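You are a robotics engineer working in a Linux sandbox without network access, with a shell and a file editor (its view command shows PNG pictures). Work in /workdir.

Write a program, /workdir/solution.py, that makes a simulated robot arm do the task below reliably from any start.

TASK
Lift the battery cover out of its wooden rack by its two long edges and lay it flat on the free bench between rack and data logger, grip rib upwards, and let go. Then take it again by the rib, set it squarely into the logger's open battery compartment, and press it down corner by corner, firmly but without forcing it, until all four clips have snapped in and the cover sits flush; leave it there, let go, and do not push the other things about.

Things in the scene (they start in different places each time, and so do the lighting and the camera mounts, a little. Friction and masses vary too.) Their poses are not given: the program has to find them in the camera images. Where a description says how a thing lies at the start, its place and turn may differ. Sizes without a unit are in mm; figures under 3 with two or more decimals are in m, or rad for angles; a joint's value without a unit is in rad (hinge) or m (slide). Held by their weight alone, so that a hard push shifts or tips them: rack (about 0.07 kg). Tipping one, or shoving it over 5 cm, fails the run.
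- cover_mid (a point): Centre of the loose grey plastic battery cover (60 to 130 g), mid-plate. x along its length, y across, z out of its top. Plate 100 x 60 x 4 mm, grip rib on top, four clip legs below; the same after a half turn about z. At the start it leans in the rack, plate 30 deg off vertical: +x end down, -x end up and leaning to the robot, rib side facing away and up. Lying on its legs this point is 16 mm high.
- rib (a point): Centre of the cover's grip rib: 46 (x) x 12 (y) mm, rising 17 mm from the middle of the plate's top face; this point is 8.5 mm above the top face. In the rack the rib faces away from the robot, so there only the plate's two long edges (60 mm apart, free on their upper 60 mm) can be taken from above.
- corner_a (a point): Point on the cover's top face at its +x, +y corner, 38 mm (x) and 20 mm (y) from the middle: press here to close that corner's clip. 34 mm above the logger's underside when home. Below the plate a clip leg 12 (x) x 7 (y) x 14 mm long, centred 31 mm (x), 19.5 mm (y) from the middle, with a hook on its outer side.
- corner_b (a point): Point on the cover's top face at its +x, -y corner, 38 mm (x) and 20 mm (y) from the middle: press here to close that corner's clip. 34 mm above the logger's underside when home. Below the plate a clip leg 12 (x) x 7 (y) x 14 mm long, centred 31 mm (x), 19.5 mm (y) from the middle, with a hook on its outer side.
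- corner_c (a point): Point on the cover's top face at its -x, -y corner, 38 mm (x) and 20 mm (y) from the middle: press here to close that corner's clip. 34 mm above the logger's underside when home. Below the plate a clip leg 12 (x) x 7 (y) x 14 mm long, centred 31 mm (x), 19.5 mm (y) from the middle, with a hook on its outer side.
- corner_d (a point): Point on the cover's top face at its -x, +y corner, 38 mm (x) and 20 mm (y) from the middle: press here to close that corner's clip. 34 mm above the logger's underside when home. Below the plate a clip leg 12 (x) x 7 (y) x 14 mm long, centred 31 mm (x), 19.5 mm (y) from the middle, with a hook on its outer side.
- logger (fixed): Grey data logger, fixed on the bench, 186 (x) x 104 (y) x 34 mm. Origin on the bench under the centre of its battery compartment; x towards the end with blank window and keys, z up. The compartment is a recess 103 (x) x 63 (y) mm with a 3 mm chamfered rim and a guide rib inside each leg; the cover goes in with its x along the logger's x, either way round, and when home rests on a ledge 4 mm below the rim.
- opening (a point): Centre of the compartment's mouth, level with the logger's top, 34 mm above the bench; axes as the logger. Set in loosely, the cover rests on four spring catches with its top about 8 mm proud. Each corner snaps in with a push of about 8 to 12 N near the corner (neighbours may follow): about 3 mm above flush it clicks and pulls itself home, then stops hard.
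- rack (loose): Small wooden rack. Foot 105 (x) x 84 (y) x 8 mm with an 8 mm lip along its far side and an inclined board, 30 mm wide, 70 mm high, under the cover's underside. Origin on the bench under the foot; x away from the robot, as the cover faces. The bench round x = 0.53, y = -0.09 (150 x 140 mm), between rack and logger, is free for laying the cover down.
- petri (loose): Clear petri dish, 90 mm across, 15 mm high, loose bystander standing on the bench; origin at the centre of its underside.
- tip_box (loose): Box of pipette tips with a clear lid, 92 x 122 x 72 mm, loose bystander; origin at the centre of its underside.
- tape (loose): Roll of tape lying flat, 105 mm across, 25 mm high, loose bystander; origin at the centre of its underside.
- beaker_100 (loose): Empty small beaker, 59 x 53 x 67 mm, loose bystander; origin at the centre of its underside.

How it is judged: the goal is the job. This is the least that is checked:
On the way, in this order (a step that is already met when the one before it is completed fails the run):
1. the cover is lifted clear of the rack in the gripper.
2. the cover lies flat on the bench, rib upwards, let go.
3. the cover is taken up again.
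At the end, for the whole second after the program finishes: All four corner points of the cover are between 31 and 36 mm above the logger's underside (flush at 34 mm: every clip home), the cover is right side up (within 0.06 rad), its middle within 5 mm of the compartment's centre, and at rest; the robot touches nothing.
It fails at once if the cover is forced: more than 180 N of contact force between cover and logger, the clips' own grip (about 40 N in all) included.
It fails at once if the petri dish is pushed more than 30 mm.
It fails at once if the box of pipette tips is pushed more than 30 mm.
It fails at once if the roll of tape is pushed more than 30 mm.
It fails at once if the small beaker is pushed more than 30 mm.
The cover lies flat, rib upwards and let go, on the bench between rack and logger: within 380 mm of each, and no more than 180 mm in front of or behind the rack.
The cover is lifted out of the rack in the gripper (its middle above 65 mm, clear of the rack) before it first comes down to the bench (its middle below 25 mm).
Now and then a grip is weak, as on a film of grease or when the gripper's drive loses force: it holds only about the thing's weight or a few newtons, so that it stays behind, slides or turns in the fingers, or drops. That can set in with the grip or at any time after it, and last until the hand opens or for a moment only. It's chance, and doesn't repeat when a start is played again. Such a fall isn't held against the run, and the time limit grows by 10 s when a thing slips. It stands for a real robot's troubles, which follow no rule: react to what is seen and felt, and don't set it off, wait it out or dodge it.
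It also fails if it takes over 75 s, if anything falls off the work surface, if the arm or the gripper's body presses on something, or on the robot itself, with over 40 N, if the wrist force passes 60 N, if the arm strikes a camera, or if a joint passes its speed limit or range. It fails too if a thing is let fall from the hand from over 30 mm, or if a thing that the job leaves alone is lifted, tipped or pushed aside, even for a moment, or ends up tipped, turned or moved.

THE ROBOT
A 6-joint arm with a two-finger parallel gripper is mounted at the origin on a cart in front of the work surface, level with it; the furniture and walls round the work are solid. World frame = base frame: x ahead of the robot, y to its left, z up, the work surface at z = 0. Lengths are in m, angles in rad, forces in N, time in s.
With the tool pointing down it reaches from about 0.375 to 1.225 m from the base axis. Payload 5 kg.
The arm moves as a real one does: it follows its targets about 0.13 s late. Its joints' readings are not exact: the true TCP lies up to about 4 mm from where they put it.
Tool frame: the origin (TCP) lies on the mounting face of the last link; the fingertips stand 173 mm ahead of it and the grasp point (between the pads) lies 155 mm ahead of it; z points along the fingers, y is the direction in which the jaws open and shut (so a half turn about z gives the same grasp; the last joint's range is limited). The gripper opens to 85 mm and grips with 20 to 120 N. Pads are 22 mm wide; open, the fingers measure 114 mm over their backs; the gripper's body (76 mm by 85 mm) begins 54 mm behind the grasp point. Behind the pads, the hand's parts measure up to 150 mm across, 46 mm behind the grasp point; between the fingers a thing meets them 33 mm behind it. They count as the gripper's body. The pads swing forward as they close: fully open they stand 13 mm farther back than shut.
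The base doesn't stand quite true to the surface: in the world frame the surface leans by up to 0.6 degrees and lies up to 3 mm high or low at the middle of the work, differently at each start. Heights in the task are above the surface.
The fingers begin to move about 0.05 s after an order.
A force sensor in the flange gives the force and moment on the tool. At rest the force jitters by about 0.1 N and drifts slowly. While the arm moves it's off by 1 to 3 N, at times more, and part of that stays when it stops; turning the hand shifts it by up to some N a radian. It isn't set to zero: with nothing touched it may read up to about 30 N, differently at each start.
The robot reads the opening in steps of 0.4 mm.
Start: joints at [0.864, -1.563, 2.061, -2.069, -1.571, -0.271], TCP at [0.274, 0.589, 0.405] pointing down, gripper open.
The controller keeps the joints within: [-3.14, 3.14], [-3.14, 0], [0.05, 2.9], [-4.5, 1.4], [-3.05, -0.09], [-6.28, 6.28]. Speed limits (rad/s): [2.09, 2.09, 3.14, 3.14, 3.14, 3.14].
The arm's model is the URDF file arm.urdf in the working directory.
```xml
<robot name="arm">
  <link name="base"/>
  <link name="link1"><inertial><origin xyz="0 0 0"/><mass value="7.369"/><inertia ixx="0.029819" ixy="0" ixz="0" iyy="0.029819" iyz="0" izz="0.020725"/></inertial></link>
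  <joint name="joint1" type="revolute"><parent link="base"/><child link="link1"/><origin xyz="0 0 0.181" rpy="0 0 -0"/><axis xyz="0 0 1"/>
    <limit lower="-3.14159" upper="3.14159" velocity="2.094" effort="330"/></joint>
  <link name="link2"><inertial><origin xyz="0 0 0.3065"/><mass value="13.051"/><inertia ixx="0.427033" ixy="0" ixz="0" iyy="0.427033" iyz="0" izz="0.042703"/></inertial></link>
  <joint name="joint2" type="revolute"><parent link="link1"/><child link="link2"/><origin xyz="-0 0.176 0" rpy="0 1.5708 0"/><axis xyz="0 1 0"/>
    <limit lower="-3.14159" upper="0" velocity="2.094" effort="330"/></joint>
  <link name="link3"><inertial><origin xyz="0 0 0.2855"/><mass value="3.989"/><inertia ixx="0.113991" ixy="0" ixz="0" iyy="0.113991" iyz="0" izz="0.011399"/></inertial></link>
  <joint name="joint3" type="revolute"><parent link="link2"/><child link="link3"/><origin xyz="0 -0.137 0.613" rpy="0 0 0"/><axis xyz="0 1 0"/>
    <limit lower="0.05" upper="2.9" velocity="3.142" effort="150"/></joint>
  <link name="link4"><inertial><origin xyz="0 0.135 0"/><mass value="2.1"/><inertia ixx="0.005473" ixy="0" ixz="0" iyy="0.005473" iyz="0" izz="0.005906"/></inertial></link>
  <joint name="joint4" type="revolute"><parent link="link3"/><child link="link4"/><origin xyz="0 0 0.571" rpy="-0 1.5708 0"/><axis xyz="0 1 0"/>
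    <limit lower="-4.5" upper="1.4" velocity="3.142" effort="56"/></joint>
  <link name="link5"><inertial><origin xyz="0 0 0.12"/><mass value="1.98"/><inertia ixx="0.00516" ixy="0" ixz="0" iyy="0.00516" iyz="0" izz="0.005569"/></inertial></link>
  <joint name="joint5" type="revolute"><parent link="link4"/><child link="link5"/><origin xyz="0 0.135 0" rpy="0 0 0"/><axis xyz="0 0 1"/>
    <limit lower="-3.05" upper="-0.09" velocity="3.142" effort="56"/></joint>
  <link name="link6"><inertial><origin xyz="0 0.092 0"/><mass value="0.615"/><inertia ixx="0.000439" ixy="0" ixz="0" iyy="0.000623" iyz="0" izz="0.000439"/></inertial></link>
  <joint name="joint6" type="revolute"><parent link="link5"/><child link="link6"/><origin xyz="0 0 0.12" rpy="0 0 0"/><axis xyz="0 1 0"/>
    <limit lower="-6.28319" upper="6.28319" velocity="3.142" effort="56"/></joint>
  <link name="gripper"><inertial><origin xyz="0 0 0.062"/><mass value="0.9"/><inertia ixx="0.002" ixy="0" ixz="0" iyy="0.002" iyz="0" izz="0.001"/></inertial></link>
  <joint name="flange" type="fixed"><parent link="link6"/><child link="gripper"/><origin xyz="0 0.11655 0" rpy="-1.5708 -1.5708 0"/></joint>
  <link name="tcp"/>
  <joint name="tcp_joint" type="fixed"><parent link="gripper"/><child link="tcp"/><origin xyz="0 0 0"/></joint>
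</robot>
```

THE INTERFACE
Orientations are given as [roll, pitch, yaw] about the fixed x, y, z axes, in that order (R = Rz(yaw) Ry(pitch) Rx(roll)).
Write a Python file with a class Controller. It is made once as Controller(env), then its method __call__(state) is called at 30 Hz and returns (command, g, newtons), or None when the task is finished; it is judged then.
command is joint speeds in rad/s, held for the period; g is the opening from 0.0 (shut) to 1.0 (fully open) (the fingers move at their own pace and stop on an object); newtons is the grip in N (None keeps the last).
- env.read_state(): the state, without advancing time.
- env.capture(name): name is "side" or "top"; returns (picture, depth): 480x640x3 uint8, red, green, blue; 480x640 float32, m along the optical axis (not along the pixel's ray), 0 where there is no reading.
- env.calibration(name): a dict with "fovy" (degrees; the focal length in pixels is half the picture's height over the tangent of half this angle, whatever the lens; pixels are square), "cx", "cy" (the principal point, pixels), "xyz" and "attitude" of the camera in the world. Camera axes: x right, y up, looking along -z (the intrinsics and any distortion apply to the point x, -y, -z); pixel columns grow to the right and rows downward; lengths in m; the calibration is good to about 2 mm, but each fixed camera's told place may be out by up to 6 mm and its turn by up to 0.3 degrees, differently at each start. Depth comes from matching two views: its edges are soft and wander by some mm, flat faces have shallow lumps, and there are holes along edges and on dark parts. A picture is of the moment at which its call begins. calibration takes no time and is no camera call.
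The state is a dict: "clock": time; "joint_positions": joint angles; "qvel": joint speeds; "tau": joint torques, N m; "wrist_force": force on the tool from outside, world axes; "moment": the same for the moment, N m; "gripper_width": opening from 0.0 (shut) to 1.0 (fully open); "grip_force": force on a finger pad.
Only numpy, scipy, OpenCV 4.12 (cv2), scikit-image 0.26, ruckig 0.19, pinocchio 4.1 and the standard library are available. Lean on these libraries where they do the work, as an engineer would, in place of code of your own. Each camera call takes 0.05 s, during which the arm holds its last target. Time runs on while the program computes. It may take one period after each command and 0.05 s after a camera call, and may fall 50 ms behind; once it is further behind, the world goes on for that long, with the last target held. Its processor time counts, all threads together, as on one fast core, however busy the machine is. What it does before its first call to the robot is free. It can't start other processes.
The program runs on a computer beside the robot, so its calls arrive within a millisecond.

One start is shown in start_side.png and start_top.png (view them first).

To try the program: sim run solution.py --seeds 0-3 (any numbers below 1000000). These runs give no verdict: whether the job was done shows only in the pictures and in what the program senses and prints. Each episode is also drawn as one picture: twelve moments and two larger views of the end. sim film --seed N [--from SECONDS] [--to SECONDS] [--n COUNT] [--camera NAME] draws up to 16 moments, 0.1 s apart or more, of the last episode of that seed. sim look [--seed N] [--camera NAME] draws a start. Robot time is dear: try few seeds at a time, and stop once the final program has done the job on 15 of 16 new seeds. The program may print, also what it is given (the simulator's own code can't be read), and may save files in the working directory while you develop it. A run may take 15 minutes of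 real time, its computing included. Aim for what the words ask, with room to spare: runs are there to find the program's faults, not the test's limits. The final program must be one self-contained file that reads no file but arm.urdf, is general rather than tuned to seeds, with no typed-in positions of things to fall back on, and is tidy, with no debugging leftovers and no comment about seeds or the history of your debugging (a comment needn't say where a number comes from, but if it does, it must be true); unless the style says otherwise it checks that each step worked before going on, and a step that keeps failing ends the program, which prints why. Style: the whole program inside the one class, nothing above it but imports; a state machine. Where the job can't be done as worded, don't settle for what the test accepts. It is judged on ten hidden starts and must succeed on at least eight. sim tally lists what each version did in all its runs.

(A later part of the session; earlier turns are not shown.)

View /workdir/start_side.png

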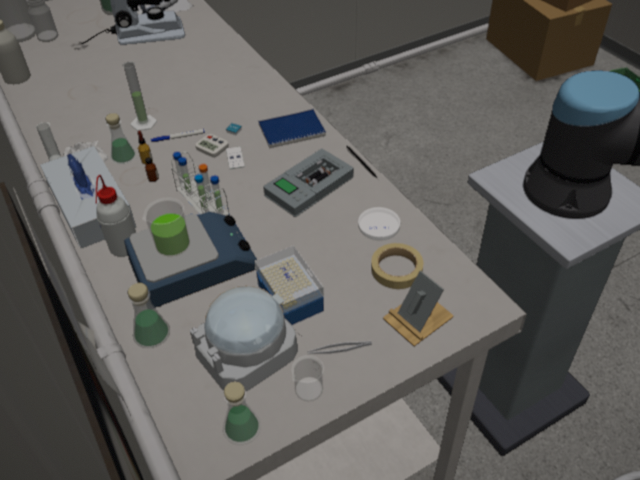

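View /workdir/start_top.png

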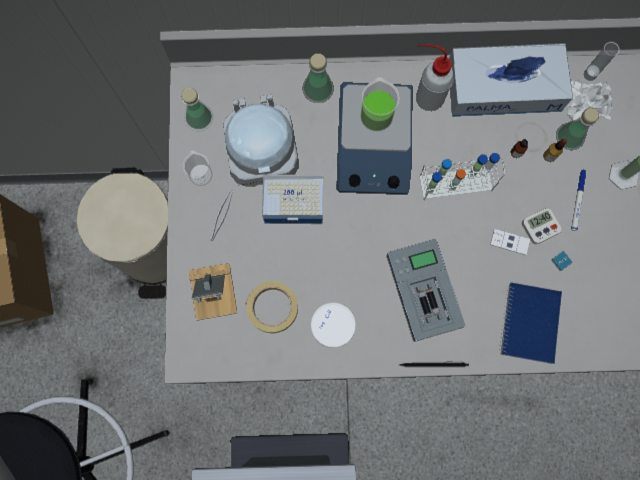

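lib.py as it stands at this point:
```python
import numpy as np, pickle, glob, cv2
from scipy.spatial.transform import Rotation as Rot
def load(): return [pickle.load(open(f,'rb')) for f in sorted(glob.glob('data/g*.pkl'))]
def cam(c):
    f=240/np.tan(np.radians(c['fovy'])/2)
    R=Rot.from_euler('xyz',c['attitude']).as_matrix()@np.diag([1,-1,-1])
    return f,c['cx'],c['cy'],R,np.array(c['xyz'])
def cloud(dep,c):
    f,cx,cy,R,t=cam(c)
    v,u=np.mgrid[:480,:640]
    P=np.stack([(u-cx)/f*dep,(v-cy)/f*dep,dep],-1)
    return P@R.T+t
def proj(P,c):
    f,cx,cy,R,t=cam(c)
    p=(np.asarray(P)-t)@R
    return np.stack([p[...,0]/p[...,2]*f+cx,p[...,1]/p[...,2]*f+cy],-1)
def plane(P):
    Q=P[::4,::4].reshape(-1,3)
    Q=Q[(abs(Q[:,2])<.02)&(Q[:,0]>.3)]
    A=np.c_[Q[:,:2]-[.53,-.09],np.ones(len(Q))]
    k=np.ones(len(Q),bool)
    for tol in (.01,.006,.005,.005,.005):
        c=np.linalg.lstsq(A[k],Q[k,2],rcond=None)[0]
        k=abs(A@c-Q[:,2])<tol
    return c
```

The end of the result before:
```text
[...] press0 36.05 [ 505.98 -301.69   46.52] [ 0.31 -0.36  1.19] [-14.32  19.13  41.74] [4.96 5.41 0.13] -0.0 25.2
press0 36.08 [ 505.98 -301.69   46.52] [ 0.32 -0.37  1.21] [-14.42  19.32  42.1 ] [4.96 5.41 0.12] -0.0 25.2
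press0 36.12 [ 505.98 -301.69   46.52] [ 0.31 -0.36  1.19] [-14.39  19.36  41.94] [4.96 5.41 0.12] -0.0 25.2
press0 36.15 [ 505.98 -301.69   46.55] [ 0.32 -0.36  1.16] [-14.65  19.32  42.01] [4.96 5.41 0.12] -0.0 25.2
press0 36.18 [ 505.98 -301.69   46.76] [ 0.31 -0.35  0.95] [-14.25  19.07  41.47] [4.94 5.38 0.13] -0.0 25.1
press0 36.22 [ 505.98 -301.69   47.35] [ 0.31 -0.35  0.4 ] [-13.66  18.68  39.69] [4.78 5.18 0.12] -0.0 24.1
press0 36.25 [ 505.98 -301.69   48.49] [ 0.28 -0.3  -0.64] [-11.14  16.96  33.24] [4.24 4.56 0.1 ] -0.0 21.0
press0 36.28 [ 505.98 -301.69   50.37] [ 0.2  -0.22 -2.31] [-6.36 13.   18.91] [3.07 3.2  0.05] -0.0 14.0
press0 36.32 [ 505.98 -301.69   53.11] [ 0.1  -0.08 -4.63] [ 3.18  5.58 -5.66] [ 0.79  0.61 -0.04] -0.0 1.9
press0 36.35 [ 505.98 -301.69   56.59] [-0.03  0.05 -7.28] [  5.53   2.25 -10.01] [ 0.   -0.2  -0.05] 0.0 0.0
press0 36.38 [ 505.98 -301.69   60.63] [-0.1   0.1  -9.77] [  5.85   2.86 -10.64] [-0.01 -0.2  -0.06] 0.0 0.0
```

```bash
cd /workdir; cat > v6.py <<'E'
from lib import *
import pinocchio as pin
d=pickle.load(open(sorted(glob.glob('data/e*.pkl'))[-1],'rb'))
out=[]
for n,t,s,P,st in d['pics']:
    if n not in('back','low'): continue
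    M=d['bench']@P
    c=proj(M[:3,3],d['cal']).round().astype(int); o=c-45; Z=9
    im=cv2.resize(t[0][o[1]:o[1]+90,o[0]:o[0]+90,::-1],None,fx=Z,fy=Z,interpolation=cv2.INTER_CUBIC)
    w=st['gripper_width']*.0425; tip=.018-(.013 if n=='back' else .005)
    for sg in(-1,1):
        pts=np.array([[x,sg*y,z,1] for x in(-.011,.011) for y in (w,w+.007) for z in(tip,tip-.037)])
        for p in (proj((pts@M.T)[:,:3],d['cal'])-o+.5)*Z: cv2.circle(im,tuple(p.astype(int)),3,(0,0,255),-1)
    out.append(im)
    print(t[0][c[1]-15:c[1]-12,c[0]-10], t[0][265,420], t[0][325,440], t[0][250,350],st['joint_positions'])
cv2.imwrite('v.png',np.hstack(out))
E
python3 v6.py
```

View /workdir/v.png

```text
[[116 123 127]
 [116 122 127]
 [115 122 127]] [ 62 124  81] [135 145 150] [191 193 190] [-0.79583403 -1.36816745  2.73040055 -3.26481204 -1.04833103 -0.95731331]
[[117 123 127]
 [116 123 127]
 [116 123 127]] [ 62 122  81] [133 143 148] [190 192 189] [-0.9191517  -1.67356166  2.77096407 -2.92966119 -1.01213723 -1.09488282]
```

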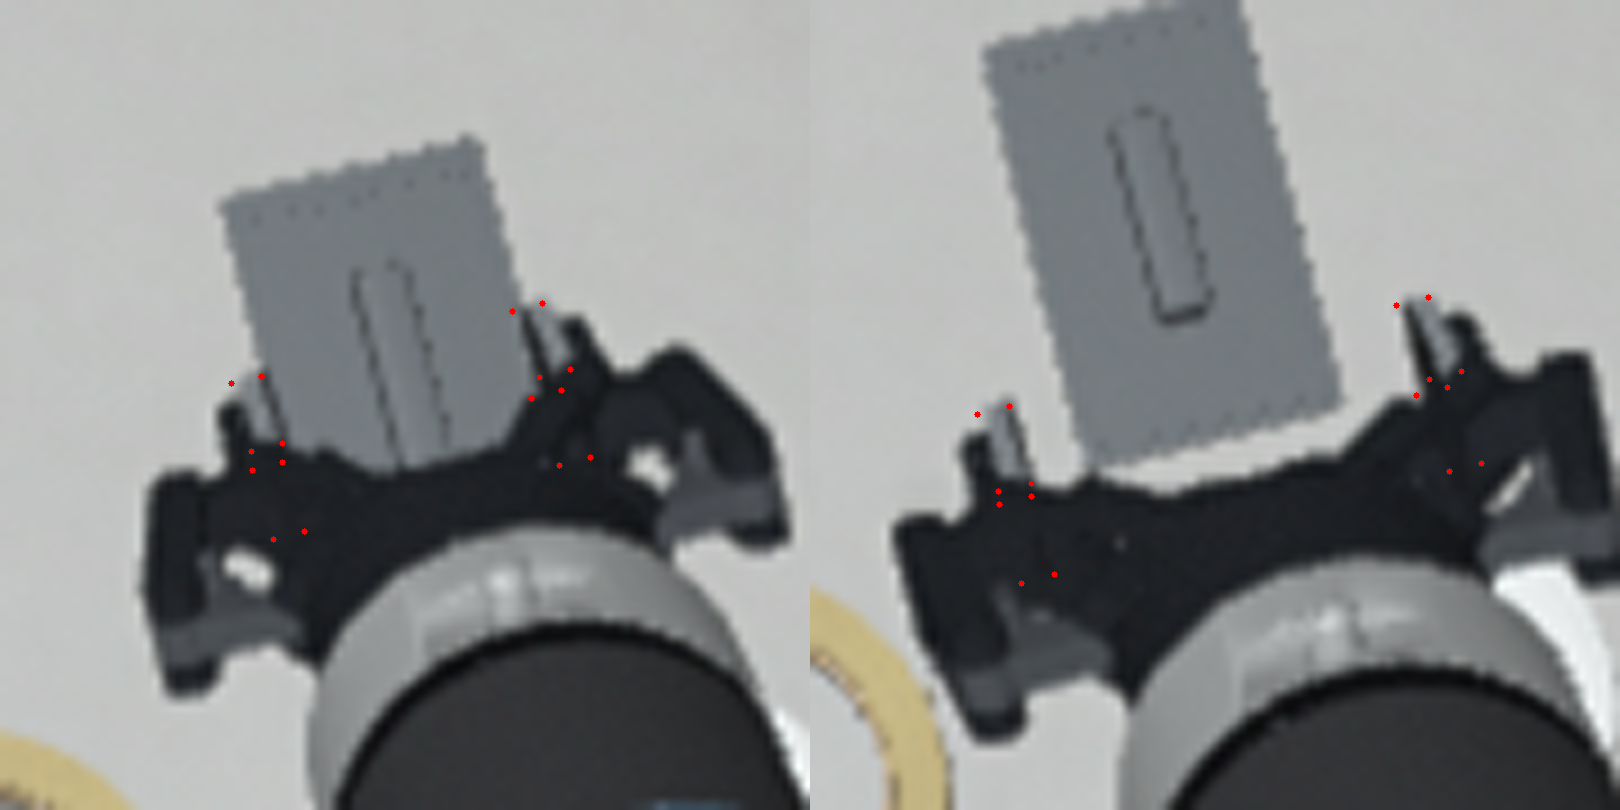

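```bash
cd /workdir; cat > solution.py <<'E'
import cv2
import numpy as np
import pinocchio as pin
from ruckig import InputParameter, Ruckig, Trajectory
from scipy.optimize import least_squares


class Controller:
    """Fits the battery cover into the data logger.

    A state machine: each state is a generator that yields one joint target per
    period and returns the name of the next state. Poses are in the bench frame
    (the world frame laid onto the bench top); the hand's pose is that of its
    grasp point. Only the top camera is used.
    """

    DT = 1 / 30

    # Shapes are boxes: centre and size.
    COVER = np.array([[0, 0, 0, 100, 60, 4], [0, 0, 10.5, 46, 12, 17],
                      [31, 19.5, -9, 12, 7, 14], [31, -19.5, -9, 12, 7, 14],
                      [-31, 19.5, -9, 12, 7, 14], [-31, -19.5, -9, 12, 7, 14]]) / 1000
    LOGGER = np.array([[25.5, 0, 17, 186, 104, 34]]) / 1000
    WINDOW = np.array([0.0845, -0.012, 0.034])      # centre of the logger's green window
    CORNERS = np.array([[38, 20], [-38, -20], [38, -20], [-38, 20]]) / 1000
    RIM = 0.034                                     # the logger's top
    ON_BENCH, IN_RACK, LOOSE, HOME = 0.016, 0.0523, 0.040, 0.032    # heights of the cover's middle
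    FREE_BENCH = np.array([0.53, -0.09])            # the place the task keeps free

    GRASP_POINT, TIP, PAD = 0.155, 0.018, 0.011     # beyond the TCP; beyond the grasp point; half a pad's width
    STROKE = 0.085
    RIB_OPENING = 0.45
    SLANT = np.radians(35)                          # of the hand to the plate's normal in the edge grip
    GRIP, TOUCH, PRESS = 30.0, 4.0, 22.0            # newtons
    STIFFNESS = 35e3                                # N/m, of the arm against a hard stop

    TRIES = {"look": 14, "take": 7, "set_in": 4, "press": 3}

    class Failure(Exception):
        """A step that cannot be done; ends the program."""

    def __init__(self, env):
        cv2.setNumThreads(1)
        self.env = env
        self.model = pin.buildModelFromUrdf("arm.urdf")
        self.data = self.model.createData()
        self.tcp = self.model.getFrameId("tcp")

        cal = env.calibration("top")
        self.focal = 240 / np.tan(np.radians(cal["fovy"]) / 2)
        self.principal = np.array([cal["cx"], cal["cy"]])
        self.camera = self.pose(cal["xyz"], *cal["attitude"]) * self.pose(roll=np.pi)
        rows, cols = np.mgrid[:480, :640]
        self.rays = np.dstack([(cols - cal["cx"]) / self.focal, (rows - cal["cy"]) / self.focal,
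                               np.ones(rows.shape)])

        self.down = self.pose(roll=np.pi)
        self.slanted = self.pose(pitch=-self.SLANT) * self.down
        self.bench = self.pose()        # the bench frame in the arm's own world
        self.sensed = None              # the latest state of the robot
        self.q = None                   # the joint target
        self.opening = 1.0
        self.cover = None               # where the cover is, or is expected
        self.lifted = self.laid = False
        self.visits = {}
        self.state = "survey"
        self.steps = self.enter(self.state)

    # ---------------------------------------------------------------- state machine

    def __call__(self, state):
        self.sensed = state
        if self.q is None:
            self.q = np.array(state["joint_positions"], float)
        while self.state != "done":
            try:
                target = next(self.steps)
            except StopIteration as end:
                self.state = end.value
                self.steps = self.enter(self.state)
            except self.Failure as why:
                self.say(f"giving up in '{self.state}': {why}")
                return None
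            else:
                speeds = (target - self.q) / self.DT
                self.q = target
                return speeds, self.opening, self.GRIP
        return None

    def enter(self, name):
        self.visits[name] = self.visits.get(name, 0) + 1
        if self.visits[name] > self.TRIES.get(name, np.inf):
            raise self.Failure(f"no success after {self.TRIES[name]} tries")
        return (yield from getattr(self, name)())

    def say(self, text):
        print(f"{self.sensed['clock']:5.1f} s  {text}")

    # ---------------------------------------------------------------- states

    def survey(self):
        """Find the bench, the logger and the cover in its rack."""
        self.parking = self.q.copy()
        self.snapshot()
        self.level_bench()
        self.logger = self.find_logger()
        self.cover = self.find_racked_cover()
        yield self.q
        return "calibrate"

    def calibrate(self):
        """Touch the free bench in view of the camera, to make arm and camera agree."""
        lower = np.array([-self.PAD, 0, self.TIP])
        upper = np.array([self.PAD, 0, self.TIP])
        spot = self.pose([*self.FREE_BENCH, -self.slanted.act(lower)[2]]) * self.slanted
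        self.opening = 0.0
        yield from self.move(self.raised(spot, 0.13), 0.6)
        yield from self.move(self.raised(spot, 0.016))
        if not (yield from self.feel(0.034, 0.012)):
            raise self.Failure("the bench is not where the camera shows it")
        height = self.hand().act(lower)[2]
        yield from self.move(self.raised(self.hand(), 0.003))
        yield from self.wait(0.2)
        self.bench *= self.pose([0, 0, height])
        self.snapshot()
        tip = self.hand().act(upper)
        error = tip - self.find_fingertip(tip)
        self.bench *= self.pose(error)
        self.say(f"arm against camera: {np.round(1000 * np.r_[error[:2], height], 1)} mm")
        yield from self.move(self.raised(self.aim(), 0.10))
        return "take"

    def take(self):
        """Grip the cover, by its long edges if it leans and else by the rib, and lift it."""
        self.cover, self.grasp, width = self.choose_grasp()
        goal = self.cover * self.grasp
        self.opening = min(1.0, (width + 0.027) / self.STROKE)
        yield from self.travel(goal * self.pose([0, 0, -0.06]))
        yield from self.move(goal * self.pose([0, 0, -0.015]), 0.15)
        if (yield from self.move(goal, 0.04, self.bump())):
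            self.say("the fingers met something on the way in")
            return (yield from self.let_go())
        yield from self.set_fingers(0.0)
        if abs(self.width() - width) > 0.006 or self.grip_is_weak():
            self.say(f"poor grip: {1000 * self.width():.0f} mm, {self.sensed['grip_force']:.0f} N")
            return (yield from self.let_go())
        height = max(self.cover.translation[2] + 0.05, 0.075)
        yield from self.move(self.raised(goal, height - self.cover.translation[2]), 0.12, self.grip_is_weak)
        if self.hand_is_empty():
            return "recover"
        if self.grip_is_weak():
            self.say("the grip is failing: putting the cover back")
            yield from self.move(goal, 0.04, self.bump())
            return (yield from self.let_go())
        self.lifted = True
        return "set_in" if self.laid and width < 0.02 else "lay_down"

    def lay_down(self):
        """Lay the cover flat on the free bench, turned like the logger."""
        self.cover = self.pose([*self.FREE_BENCH, self.ON_BENCH], yaw=self.heading(self.squared(self.logger)))
        goal = self.cover * self.grasp
        above = self.raised(goal, self.aim().translation[2] - goal.translation[2])
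        yield from self.move(above, 0.3, self.hand_is_empty)
        yield from self.move(self.raised(goal, 0.035), 0.2, self.hand_is_empty)
        yield from self.lower(goal)
        if self.hand_is_empty():
            return "recover"
        return (yield from self.let_go())

    def set_in(self):
        """Stand the cover loosely on the catches of the compartment."""
        self.cover = self.raised(self.squared(self.logger), self.LOOSE)
        goal = self.cover * self.grasp
        yield from self.move(self.raised(goal, 0.03), 0.3, self.hand_is_empty)
        yield from self.lower(goal)
        if self.hand_is_empty():
            return "recover"
        return (yield from self.let_go())

    def recover(self):
        """The cover has left the hand: clear the view."""
        self.say("the cover slipped out of the fingers")
        self.cover = None
        yield from self.park()
        return "look"

    def look(self):
        """See where the cover is and choose what to do with it."""
        yield from self.wait(0.2)
        self.snapshot()
        seen = self.confirm_cover() if self.cover is not None else None
        if seen is None:
            yield from self.park()
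            self.snapshot()
            seen = self.search_cover()
        self.cover = seen
        offset = self.squared(self.logger).actInv(seen)
        if self.laid and self.sits_square(offset):
            self.say(f"the cover is in the compartment, {np.round(1000 * offset.translation[:2], 1)} mm off centre")
            return "press"
        if self.lifted and not self.laid and self.lies_on_free_bench(seen):
            self.say("the cover lies flat on the bench")
            self.laid = True
        return "take"

    def press(self):
        """Press each corner home with the shut fingertips, and feel that all are flush."""
        frame = self.squared(self.logger)
        cover = self.cover.translation[:2]
        self.opening = 0.0

        def over(x, y, height):
            xy = cover + frame.rotation[:2, :2] @ [x, y]
            return self.pose([*xy, self.RIM + self.TIP + height], yaw=self.heading(frame)) * self.down

        yield from self.travel(over(0, 0.043, 0.034))
        yield from self.move(over(0, 0.043, 0.006))
        if not (yield from self.feel(0.012, 0.008)):
            raise self.Failure("the logger's rim is not where the camera shows it")
        rim = self.hand().translation[2]
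        level = rim - self.RIM - self.TIP
        proud = []
        for x, y in self.CORNERS:
            yield from self.move(self.raised(self.aim(), rim + 0.032 - self.aim().translation[2]))
            yield from self.move(over(x, y, level + 0.032))
            yield from self.move(over(x, y, level + 0.012))
            yield from self.feel(0.015, 0.010)
            yield from self.push(self.PRESS, rim - 0.004)
            proud.append(self.hand().translation[2] - rim)
        yield from self.move(self.raised(self.aim(), 0.04))
        self.say(f"corners above the rim: {np.round(1000 * np.array(proud), 1)} mm")
        self.cover = self.pose([*cover, self.HOME], yaw=self.heading(frame))
        yield from self.step_back()
        yield from self.wait(0.3)
        self.snapshot()
        self.confirm_cover()
        return "done"

    # ---------------------------------------------------------------- handling

    def choose_grasp(self):
        """The cover's pose (of its two alike), the hand's pose on it, and the width gripped."""
        normal = self.cover.rotation[:, 2]
        if normal[2] > np.cos(self.SLANT):
            return self.squared(self.cover), self.pose([0, 0, 0.006 + self.TIP]) * self.down, 0.012
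        cover = self.cover if self.cover.rotation[2, 0] < 0 else self.cover * self.pose(yaw=np.pi)
        return cover, self.pose([-0.004, 0, 0.004]) * self.slanted, 0.060

    def lower(self, goal):
        """Lower the held cover until it stands on something, at about the hand pose given."""
        if self.hand_is_empty():
            return
        gap = self.aim().translation[2] - goal.translation[2]
        yield from self.feel(gap + 0.008, 0.03, slow_below=goal.translation[2] + 0.007)
        self.say(f"set down {1000 * (self.hand().translation[2] - goal.translation[2]):.1f} mm above the plan")

    def let_go(self):
        yield from self.set_fingers(min(1.0, (self.width() + 0.025) / self.STROKE))
        yield from self.move(self.aim() * self.pose([0, 0, -0.05]))
        yield from self.step_back()
        return "look"

    def step_back(self):
        """Lean the hand back, out of the camera's line to the cover."""
        yield from self.move(self.pose(self.cover.translation) * self.slanted * self.pose([0, 0, -0.11]))

    def park(self):
        yield from self.move(self.raised(self.aim(), max(0, 0.16 - self.aim().translation[2])))
        yield from self.move(self.forward(self.parking), 0.6)
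        yield from self.wait(0.15)

    def sits_square(self, offset):
        x, y, z = offset.translation
        return (abs(x) < 0.003 and abs(y) < 0.0025 and abs(self.heading(self.squared(offset))) < 0.05
                and offset.rotation[2, 2] > np.cos(0.15))

    def lies_on_free_bench(self, cover):
        return (cover.rotation[2, 2] > np.cos(0.1) and abs(cover.translation[2] - self.ON_BENCH) < 0.005
                and np.abs(cover.translation[:2] - self.FREE_BENCH).max() < 0.05)

    # ---------------------------------------------------------------- gripper

    def width(self):
        return self.sensed["gripper_width"] * self.STROKE

    def hand_is_empty(self):
        return self.width() < 0.002

    def grip_is_weak(self):
        return self.sensed["grip_force"] < 0.4 * self.GRIP

    def set_fingers(self, opening):
        """Open or shut the fingers and wait until they stand still."""
        self.opening = opening
        yield from self.wait(0.1)
        for _ in range(15):
            before = self.width()
            yield from self.wait(0.1)
            if abs(self.width() - before) < 0.0005:
                return

    # ---------------------------------------------------------------- motion

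    def wait(self, seconds):
        for _ in range(round(seconds / self.DT)):
            yield self.q

    def move(self, goal, speed=0.35, stop=lambda: False):
        """Move the hand in a straight line; returns True if `stop` ended the move."""
        start = self.aim()
        shift = goal.translation - start.translation
        turn = pin.log3(goal.rotation @ start.rotation.T)
        length = max(np.linalg.norm(shift), 0.25 * np.linalg.norm(turn), 1e-5)
        limits, timing = InputParameter(1), Trajectory(1)
        limits.target_position, limits.max_velocity = [length], [speed]
        limits.max_acceleration, limits.max_jerk = [1.2], [10.0]
        Ruckig(1).calculate(limits, timing)
        for t in np.arange(self.DT, timing.duration + self.DT, self.DT):
            if stop():
                return True
            share = timing.at_time(min(t, timing.duration))[0][0] / length
            yield self.joints_for(pin.SE3(pin.exp3(turn * share) @ start.rotation,
                                          start.translation + shift * share))
        return False

    def travel(self, goal):
        """Go to a pose, over the things on the bench if it is far."""
        start = self.aim()
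        if np.linalg.norm((goal.translation - start.translation)[:2]) > 0.10:
            yield from self.move(self.raised(start, max(0, 0.12 - start.translation[2])))
            yield from self.move(self.raised(goal, max(0, 0.13 - goal.translation[2])), 0.6)
        yield from self.move(goal)

    def bump(self):
        """A test for an unexpected contact from now on."""
        zero = self.sensed["wrist_force"].copy()
        return lambda: np.linalg.norm(self.sensed["wrist_force"] - zero) > 9

    def feel(self, depth, speed, slow_below=-np.inf):
        """Go down until something is touched; returns whether it was."""
        yield from self.wait(0.17)
        readings = []
        for _ in range(4):
            readings.append(self.sensed["wrist_force"])
            yield self.q
        self.zero = np.mean(readings, axis=0)
        aim = self.aim()
        floor = aim.translation[2] - depth
        while self.hand().translation[2] > floor:
            force = self.sensed["wrist_force"] - self.zero
            if force[2] > self.TOUCH:
                yield self.joints_for(self.raised(aim, self.hand().translation[2] - aim.translation[2]))
                return True
            pace = speed if aim.translation[2] > slow_below else 0.008
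            aim = self.pose(self.give_way(force) - [0, 0, pace * self.DT]) * aim
            yield self.joints_for(aim)
        return False

    def push(self, newtons, floor):
        """After `feel`: press on until the force has stood at its mark for a moment."""
        aim, steady = self.aim(), 0
        for _ in range(round(5 / self.DT)):
            force = self.sensed["wrist_force"] - self.zero
            steady = steady + 1 if force[2] > 0.85 * newtons else 0
            if steady == 6 or self.hand().translation[2] < floor:
                return
            step = (newtons - force[2]) / self.STIFFNESS * self.DT / 0.11
            aim = self.pose(self.give_way(force) - [0, 0, step]) * aim
            yield self.joints_for(aim)

    def give_way(self, force):
        """This period's sideways step, to let a guide or chamfer steer the hand."""
        beyond = force[:2] - np.clip(force[:2], -2, 2)
        return np.r_[np.clip(4e-4 * beyond, -0.005, 0.005) * self.DT, 0]

    # ---------------------------------------------------------------- kinematics

    @staticmethod
    def pose(xyz=(0, 0, 0), roll=0.0, pitch=0.0, yaw=0.0):
        return pin.SE3(pin.rpy.rpyToMatrix(roll, pitch, yaw), np.array(xyz, float))

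    @staticmethod
    def carry(pose, points):
        return points @ pose.rotation.T + pose.translation

    @staticmethod
    def heading(pose):
        return np.arctan2(-pose.rotation[0, 1], pose.rotation[1, 1])

    def raised(self, pose, height):
        return self.pose([0, 0, height]) * pose

    def squared(self, pose):
        """The pose, or the same after a half turn, whichever has its x away from the robot."""
        return pose if pose.rotation[0, 0] >= 0 else pose * self.pose(yaw=np.pi)

    def forward(self, q):
        pin.framesForwardKinematics(self.model, self.data, np.asarray(q))
        return self.bench.actInv(self.data.oMf[self.tcp]) * self.pose([0, 0, self.GRASP_POINT])

    def hand(self):
        return self.forward(self.sensed["joint_positions"])

    def aim(self):
        return self.forward(self.q)

    def joints_for(self, hand):
        """The next joint target: inverse kinematics from the present one, within the arm's limits."""
        goal = self.bench * hand * self.pose([0, 0, -self.GRASP_POINT])
        q = self.q.copy()
        for _ in range(10):
            pin.framesForwardKinematics(self.model, self.data, q)
            error = pin.log6(self.data.oMf[self.tcp].actInv(goal)).vector
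            if np.linalg.norm(error) < 1e-6:
                break
            q += np.linalg.solve(pin.computeFrameJacobian(self.model, self.data, q, self.tcp), error)
        if (np.any(q < self.model.lowerPositionLimit) or np.any(q > self.model.upperPositionLimit)
                or np.any(abs(q - self.q) > self.model.velocityLimit * self.DT)):
            raise self.Failure("the move is beyond the arm's limits")
        return q

    # ---------------------------------------------------------------- vision

    def snapshot(self):
        shots = [self.env.capture("top") for _ in range(3)]
        self.rgb = np.mean([picture for picture, _ in shots], axis=0, dtype=np.float32)
        depths = np.array([depth for _, depth in shots])
        self.depth = depths.sum(0) / np.maximum((depths > 0).sum(0), 1)
        self.cloud = self.carry(self.camera, self.rays * self.depth[..., None])

    def project(self, points):
        p = self.carry(self.camera.inverse(), points)
        return p[..., :2] / p[..., 2:] * self.focal + self.principal

    def on_level(self, mask, height):
        """Where the rays of the masked pixels meet a level plane."""
        rays = self.rays[mask] @ self.camera.rotation.T
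        return self.camera.translation + rays * (height - self.camera.translation[2]) / rays[:, 2:]

    @staticmethod
    def blobs(mask, least):
        count, labels, stats, _ = cv2.connectedComponentsWithStats(mask.astype(np.uint8))
        return [labels == i for i in range(1, count) if stats[i, cv2.CC_STAT_AREA] >= least]

    def level_bench(self):
        """Fit the bench top and refer camera, cloud and arm to it."""
        points = self.cloud[::4, ::4].reshape(-1, 3)
        points = points[(abs(points[:, 2]) < 0.02) & (points[:, 0] > 0.3)]
        terms = np.c_[points[:, :2], np.ones(len(points))]
        keep = np.ones(len(points), bool)
        for tolerance in (0.01, 0.006, 0.005, 0.005, 0.005):
            plane = np.linalg.lstsq(terms[keep], points[keep, 2], rcond=None)[0]
            keep = abs(terms @ plane - points[:, 2]) < tolerance
        self.bench = self.pose([0, 0, plane[2]], roll=plane[1], pitch=-plane[0])
        self.camera = self.bench.actInv(self.camera)
        self.cloud = self.carry(self.bench.inverse(), self.cloud)

    def bench_colour(self, near):
        close = np.linalg.norm(self.cloud[..., :2] - near.translation[:2], axis=2) < 0.13
        return np.median(self.rgb[close & (abs(self.cloud[..., 2]) < 0.004)], axis=0)

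    def without_wood(self):
        """The picture with wood painted in the bench's colour, so that the rack may move in it."""
        warmth = self.rgb[..., 0] - self.rgb[..., 2] - (self.paint[0] - self.paint[2])
        wood = np.clip((warmth - 15) / 50, 0, 1)[..., None]
        return self.rgb + wood * (self.paint - self.rgb)

    def find_logger(self):
        """Its green window gives a first guess, its outline the pose."""
        red, green, blue = self.rgb.transpose(2, 0, 1)
        found = []
        for blob in self.blobs((green > 1.25 * red) & (green > 1.2 * blue)
                               & (abs(self.cloud[..., 2] - self.RIM) < 0.02), 120):
            points = self.on_level(blob, self.RIM)
            sides = np.sort(cv2.minAreaRect(points[:, :2].astype(np.float32))[1])
            if np.abs(sides - [0.024, 0.045]).max() > 0.009:
                continue
            short = np.linalg.eigh(np.cov(points[:, :2].T))[1][:, 0]
            for x, y in (short, -short):
                guess = self.pose(points.mean(0), yaw=np.arctan2(y, x)) * self.pose(-self.WINDOW)
                behind = np.broadcast_to(self.bench_colour(guess), self.rgb.shape)
                for _ in range(2):
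                    guess, misfit = self.fit(self.LOGGER, guess, self.rgb, behind, outline_only=True)
                found.append((misfit, guess))
        if not found:
            raise self.Failure("the logger is not to be seen")
        return min(found, key=lambda f: f[0])[1]

    def find_racked_cover(self):
        """The rack's wooden foot gives a first guess. Also keeps the scene without the cover."""
        red, green, blue = self.rgb.transpose(2, 0, 1)
        wood = (red > 1.3 * blue) & (red > 1.05 * green) & (abs(self.cloud[..., 2] - 0.025) < 0.035)
        for blob in self.blobs(cv2.morphologyEx(wood.astype(np.uint8), cv2.MORPH_CLOSE, np.ones((3, 3))), 500):
            centre, sides, angle = cv2.minAreaRect(self.on_level(blob, 0.008)[:, :2].astype(np.float32))
            if np.abs(np.sort(sides) - [0.084, 0.105]).max() < 0.01:
                break
        else:
            raise self.Failure("the rack is not to be seen")
        rack = self.squared(self.pose([*centre, 0], yaw=np.radians(angle + 90 * (sides[0] < sides[1]))))
        self.paint = self.bench_colour(rack)
        picture = self.without_wood()
        self.scene, self.scene_rgb = picture.copy(), self.rgb
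        around = np.linalg.norm(self.on_level(np.ones(wood.shape, bool), 0.04)[:, :2] - centre, axis=1) < 0.07
        self.scene[around.reshape(wood.shape)] = self.paint
        return self.fit(self.COVER, rack * self.pose([0.003, 0, self.IN_RACK], pitch=np.pi / 3),
                        picture, self.scene)[0]

    def find_fingertip(self, expected):
        """Where the camera sees the middle of the shut fingertips' foremost edge."""
        x, y = np.meshgrid(np.arange(0.025, -0.03, -0.0005), np.arange(-0.025, 0.025, 0.0005), indexing="ij")
        pixels = self.project(expected + np.dstack([x, y, 0 * x])).astype(np.float32)
        darker = cv2.remap(1 - self.rgb.sum(2) / (self.scene_rgb.sum(2) + 1), pixels, None, cv2.INTER_LINEAR)
        finger = np.clip(darker / 0.25, 0, 1) * (darker > 0.04)
        rows = np.flatnonzero(finger.sum(1) * 0.0005 > 0.007)
        if len(rows) == 0 or rows[0] == 0:
            raise self.Failure("the fingertips are not to be seen")
        front = slice(rows[0], rows[0] + 24)
        return expected + [x[rows[0], 0], np.average(y[front], weights=finger[front]), 0]

    def confirm_cover(self):
        """The cover's pose if it lies as expected, else None."""
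        picture = self.without_wood()
        seen = self.cover
        for _ in range(2):
            seen, misfit = self.fit(self.COVER, seen, picture, self.scene)
        self.misfit = misfit
        return seen

    def search_cover(self):
        raise self.Failure("search")

    def draw(self, boxes, pose, corner, size):
        """Per pixel of a square patch, the shares covered by faces that look along x, y and z."""
        zoom = 4
        eye = pose.actInv(self.camera.translation)
        boxes = boxes[np.argsort(boxes[:, 2] * np.sign(eye[2]))]
        face = np.array([[1, -1, -1], [1, 1, -1], [1, 1, 1], [1, -1, 1]])
        faces = np.array([np.roll(face, axis, axis=1) for axis in range(3)])
        towards_eye = boxes[:, 3:] / 2 * np.sign(eye - boxes[:, :3])
        vertices = boxes[:, None, None, :3] + faces * towards_eye[:, None, None]
        pixels = (self.project(self.carry(pose, vertices)) - corner + 0.5) * zoom - 0.5
        canvas = np.zeros((size * zoom, size * zoom, 3), np.uint8)
        for box in np.round(pixels * 16).astype(np.int32):
            for polygon, channel in zip(box, ((255, 0, 0), (0, 255, 0), (0, 0, 255))):
                cv2.fillConvexPoly(canvas, polygon, channel, shift=4)
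        shares = cv2.resize(canvas, (size, size), interpolation=cv2.INTER_AREA).astype(np.float32) / 255
        return cv2.GaussianBlur(shares, (0, 0), 0.6)

    def fit(self, boxes, guess, picture, behind, outline_only=False):
        size = 124 if outline_only else 80
        corner = np.round(self.project(guess.act(boxes[0, :3]))).astype(int) - size // 2
        rows, cols = np.ogrid[corner[1]:corner[1] + size, corner[0]:corner[0] + size]
        patch = np.clip(rows, 0, 479), np.clip(cols, 0, 639)
        shape = (self.draw(boxes, guess, corner, size).sum(2) > 0.5).astype(np.uint8)
        use = cv2.dilate(shape, np.ones((11, 11))) > 0
        if outline_only:
            use &= cv2.erode(shape, np.ones((11, 11))) == 0
        seen, behind = picture[patch][use], behind[patch][use]

        def moved(x):
            return pin.SE3(pin.exp3(np.array([0, 0, x[2] / 70])) @ guess.rotation,
                           guess.translation + [x[0] / 1000, x[1] / 1000, 0])

        def errors(x):
            shares = self.draw(boxes, moved(x), corner, size)[use]
            own = seen - behind * (1 - shares.sum(1, keepdims=True))
            colours = np.linalg.solve(shares.T @ shares + 0.01 * np.eye(3), shares.T @ own)
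            return (shares @ colours - own).ravel().astype(float)

        def slopes(x):
            return np.array([errors(x + d) - errors(x - d) for d in np.eye(len(x)) / 2]).T

        best = least_squares(errors, np.zeros(3), slopes, loss="soft_l1", f_scale=10, x_scale=5.0,
                             max_nfev=8, xtol=0.01, ftol=0.001)
        return moved(best.x), np.sqrt(np.mean(best.fun ** 2))
E
cat > dev.py <<'E'
import sys, time, pickle, importlib
sys.path.insert(0,'/workdir')
import numpy as np, pinocchio as pin
import solution
np.set_printoptions(suppress=True,linewidth=200,precision=2)
def fmt(p): return np.r_[p.translation*1e3,np.degrees(pin.rpy.matrixToRpy(p.rotation))].round(1)
class Spy:
    def __init__(s,env): s.e=env; s.shots=[]
    def calibration(s,n): return s.e.calibration(n)
    def read_state(s): return s.e.read_state()
    def capture(s,n):
        r=s.e.capture(n); s.shots.append(r); return r
class Controller(solution.Controller):
    def __init__(s,env):
        super().__init__(Spy(env)); s.log=[]; s.snaps=[]
    def snapshot(s):
        super().snapshot()
        s.snaps.append(dict(state=s.state,t=s.sensed['clock'],shots=s.env.shots,cover=None if s.cover is None else s.cover.homogeneous,hand=s.hand().homogeneous)); s.env.shots=[]
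    def confirm_cover(s):
        r=super().confirm_cover(); print('   confirm',None if r is None else (fmt(r),fmt(s.cover.actInv(r))),getattr(s,'misfit',0)); return r
    def __call__(s,st):
        old=s.state
        r=super().__call__(st)
        if old!=s.state: print('%5.1f -> %s'%(st['clock'],s.state))
        s.log.append((s.state,st,s.aim().homogeneous,s.hand().homogeneous))
        if r is None or st['clock']>74 and not hasattr(s,'saved'):
            s.saved=1
            f='/workdir/data/r%d.pkl'%time.time_ns(); print(f, 'qmax3',max(l[1]['joint_positions'][2] for l in s.log))
            pickle.dump(dict(log=s.log,snaps=s.snaps,cal=s.env.calibration('top'),logger=s.logger.homogeneous),open(f,'wb'))
        return r
E
sim run dev.py --seeds 1
```

```text
seed 1: ran (45.53 s, 0.17 s of it while the program computed)
  peaks (forces smoothed over 0.04 s; joint_speed as a share of its limit): {'wrist_N': 32.75, 'joint_speed': 0.78}
  printed:
      0.4 -> calibrate
      5.5 s  arm against camera: [ 8.  -6.4 -3.2] mm
      6.3 -> take
     10.0 -> lay_down
     13.6 s  set down 3.2 mm above the plan
     15.2 -> look
       confirm (array([529.6, -89.8,  16. ,   0. ,  -0. ,   0.8]), array([-0.4,  0.2,  0. ,  0. ,  0. , -0.4])) 11.280339994433344
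     15.4 s  the cover lies flat on the bench
     15.4 -> take
     18.6 -> set_in
     22.1 s  set down -1.1 mm above the plan
     24.0 -> look
       confirm (array([ 449.6, -344.7,   40. ,    0. ,   -0. ,    1.2]), array([-0.2,  0.7,  0. ,  0. , -0. ,  0. ])) 19.323519379852783
     24.2 s  the cover is in the compartment, [-0.2  0.7] mm off centre
     24.2 -> press
     42.9 s  corners above the rim: [ 1.5  0.1  0.4 -0.1] mm
       confirm (array([ 449.6, -344.8,   32. ,    0. ,   -0. ,    1.3]), array([ 0. , -0.1,  0. ,  0. , -0. ,  0.1])) 18.49469059014981
     44.1 -> done
    /workdir/data/r1799214816745515253.pkl qmax3 2.8019069988955776
seed 1 drawn, picture: /workdir/pics/film_6_1.png
1 run
```

View /workdir/pics/film_6_1.png

```bash
cd /workdir; cat > plot.py <<'E'
from lib import *
import sys
f=sys.argv[1] if sys.argv[1]!='-' else sorted(glob.glob('data/r*.pkl'))[-1]
d=pickle.load(open(f,'rb'))
t0,t1=map(float,sys.argv[2:4]); z0,z1=map(float,sys.argv[4:6])
L=[l for l in d['log'] if t0<=l[1]['clock']<=t1]
t=np.array([l[1]['clock'] for l in L]); F=np.array([l[1]['wrist_force'] for l in L]); F-=F[:5].mean(0)
W=1700;H=330
def panel(series,lo,hi,step,name):
    im=np.full((H,W,3),255,np.uint8)
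    X=lambda t:((t-t0)/(t1-t0)*(W-50)+45); Y=lambda y:H-15-(y-lo)/(hi-lo)*(H-30)
    for y in np.arange(lo,hi+1e-9,step): cv2.line(im,(45,int(Y(y))),(W,int(Y(y))),(225,)*3); cv2.putText(im,'%g'%y,(2,int(Y(y))+4),0,.4,(0,0,0))
    for x in np.arange(np.ceil(t0),t1): cv2.line(im,(int(X(x)),0),(int(X(x)),H),(225,)*3); cv2.putText(im,'%g'%x,(int(X(x)),H-2),0,.4,(0,0,0))
    for s,c in zip(series,[(0,0,255),(0,150,0),(255,0,0)]): cv2.polylines(im,[np.c_[X(t),Y(s)].astype(np.int32)],False,c,1,cv2.LINE_AA)
    cv2.putText(im,name,(60,15),0,.5,(0,0,0)); return im
z=[np.array([l[k][2,3] for l in L])*1e3 for k in (2,3)]
g=[np.array([l[1]['gripper_width']*85 for l in L]),np.array([l[1]['grip_force'] for l in L])]
cv2.imwrite('v.png',np.vstack([panel(z,z0,z1,(z1-z0)/10,'z aim(red) hand(green)'),panel(F.T,-15,35,5,'F xyz = r g b'),panel(g,0,90,10,'width, grip')]))
E
python3 plot.py - 20 43 48 68
cat > snaps.py <<'E'
from lib import *
import sys
out=[]
for f in (sys.argv[1:] or sorted(glob.glob('data/r*.pkl'))[-1:]):
    d=pickle.load(open(f,'rb')); row=[]
    for s in d['snaps']:
        P=s['hand'] if s['state']=='calibrate' else s['cover'] if s['cover'] is not None else None
        im=s['shots'][0][0][...,::-1]
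        if P is None: a=cv2.resize(im[80:460,150:530],(360,360))
        else:
            u,v=proj(P[:3,3],d['cal']).astype(int); a=cv2.resize(im[v-45:v+45,u-45:u+45],(360,360),interpolation=cv2.INTER_CUBIC)
        cv2.putText(a,'%s %.1f'%(s['state'],s['t']),(5,20),0,.6,(0,0,255),2); out.append(a)
while len(out)%5: out.append(out[0]*0)
cv2.imwrite('v2.png',np.vstack([np.hstack(out[i:i+5]) for i in range(0,len(out),5)]))
E
python3 snaps.py
```

View /workdir/v.png

View /workdir/v2.png

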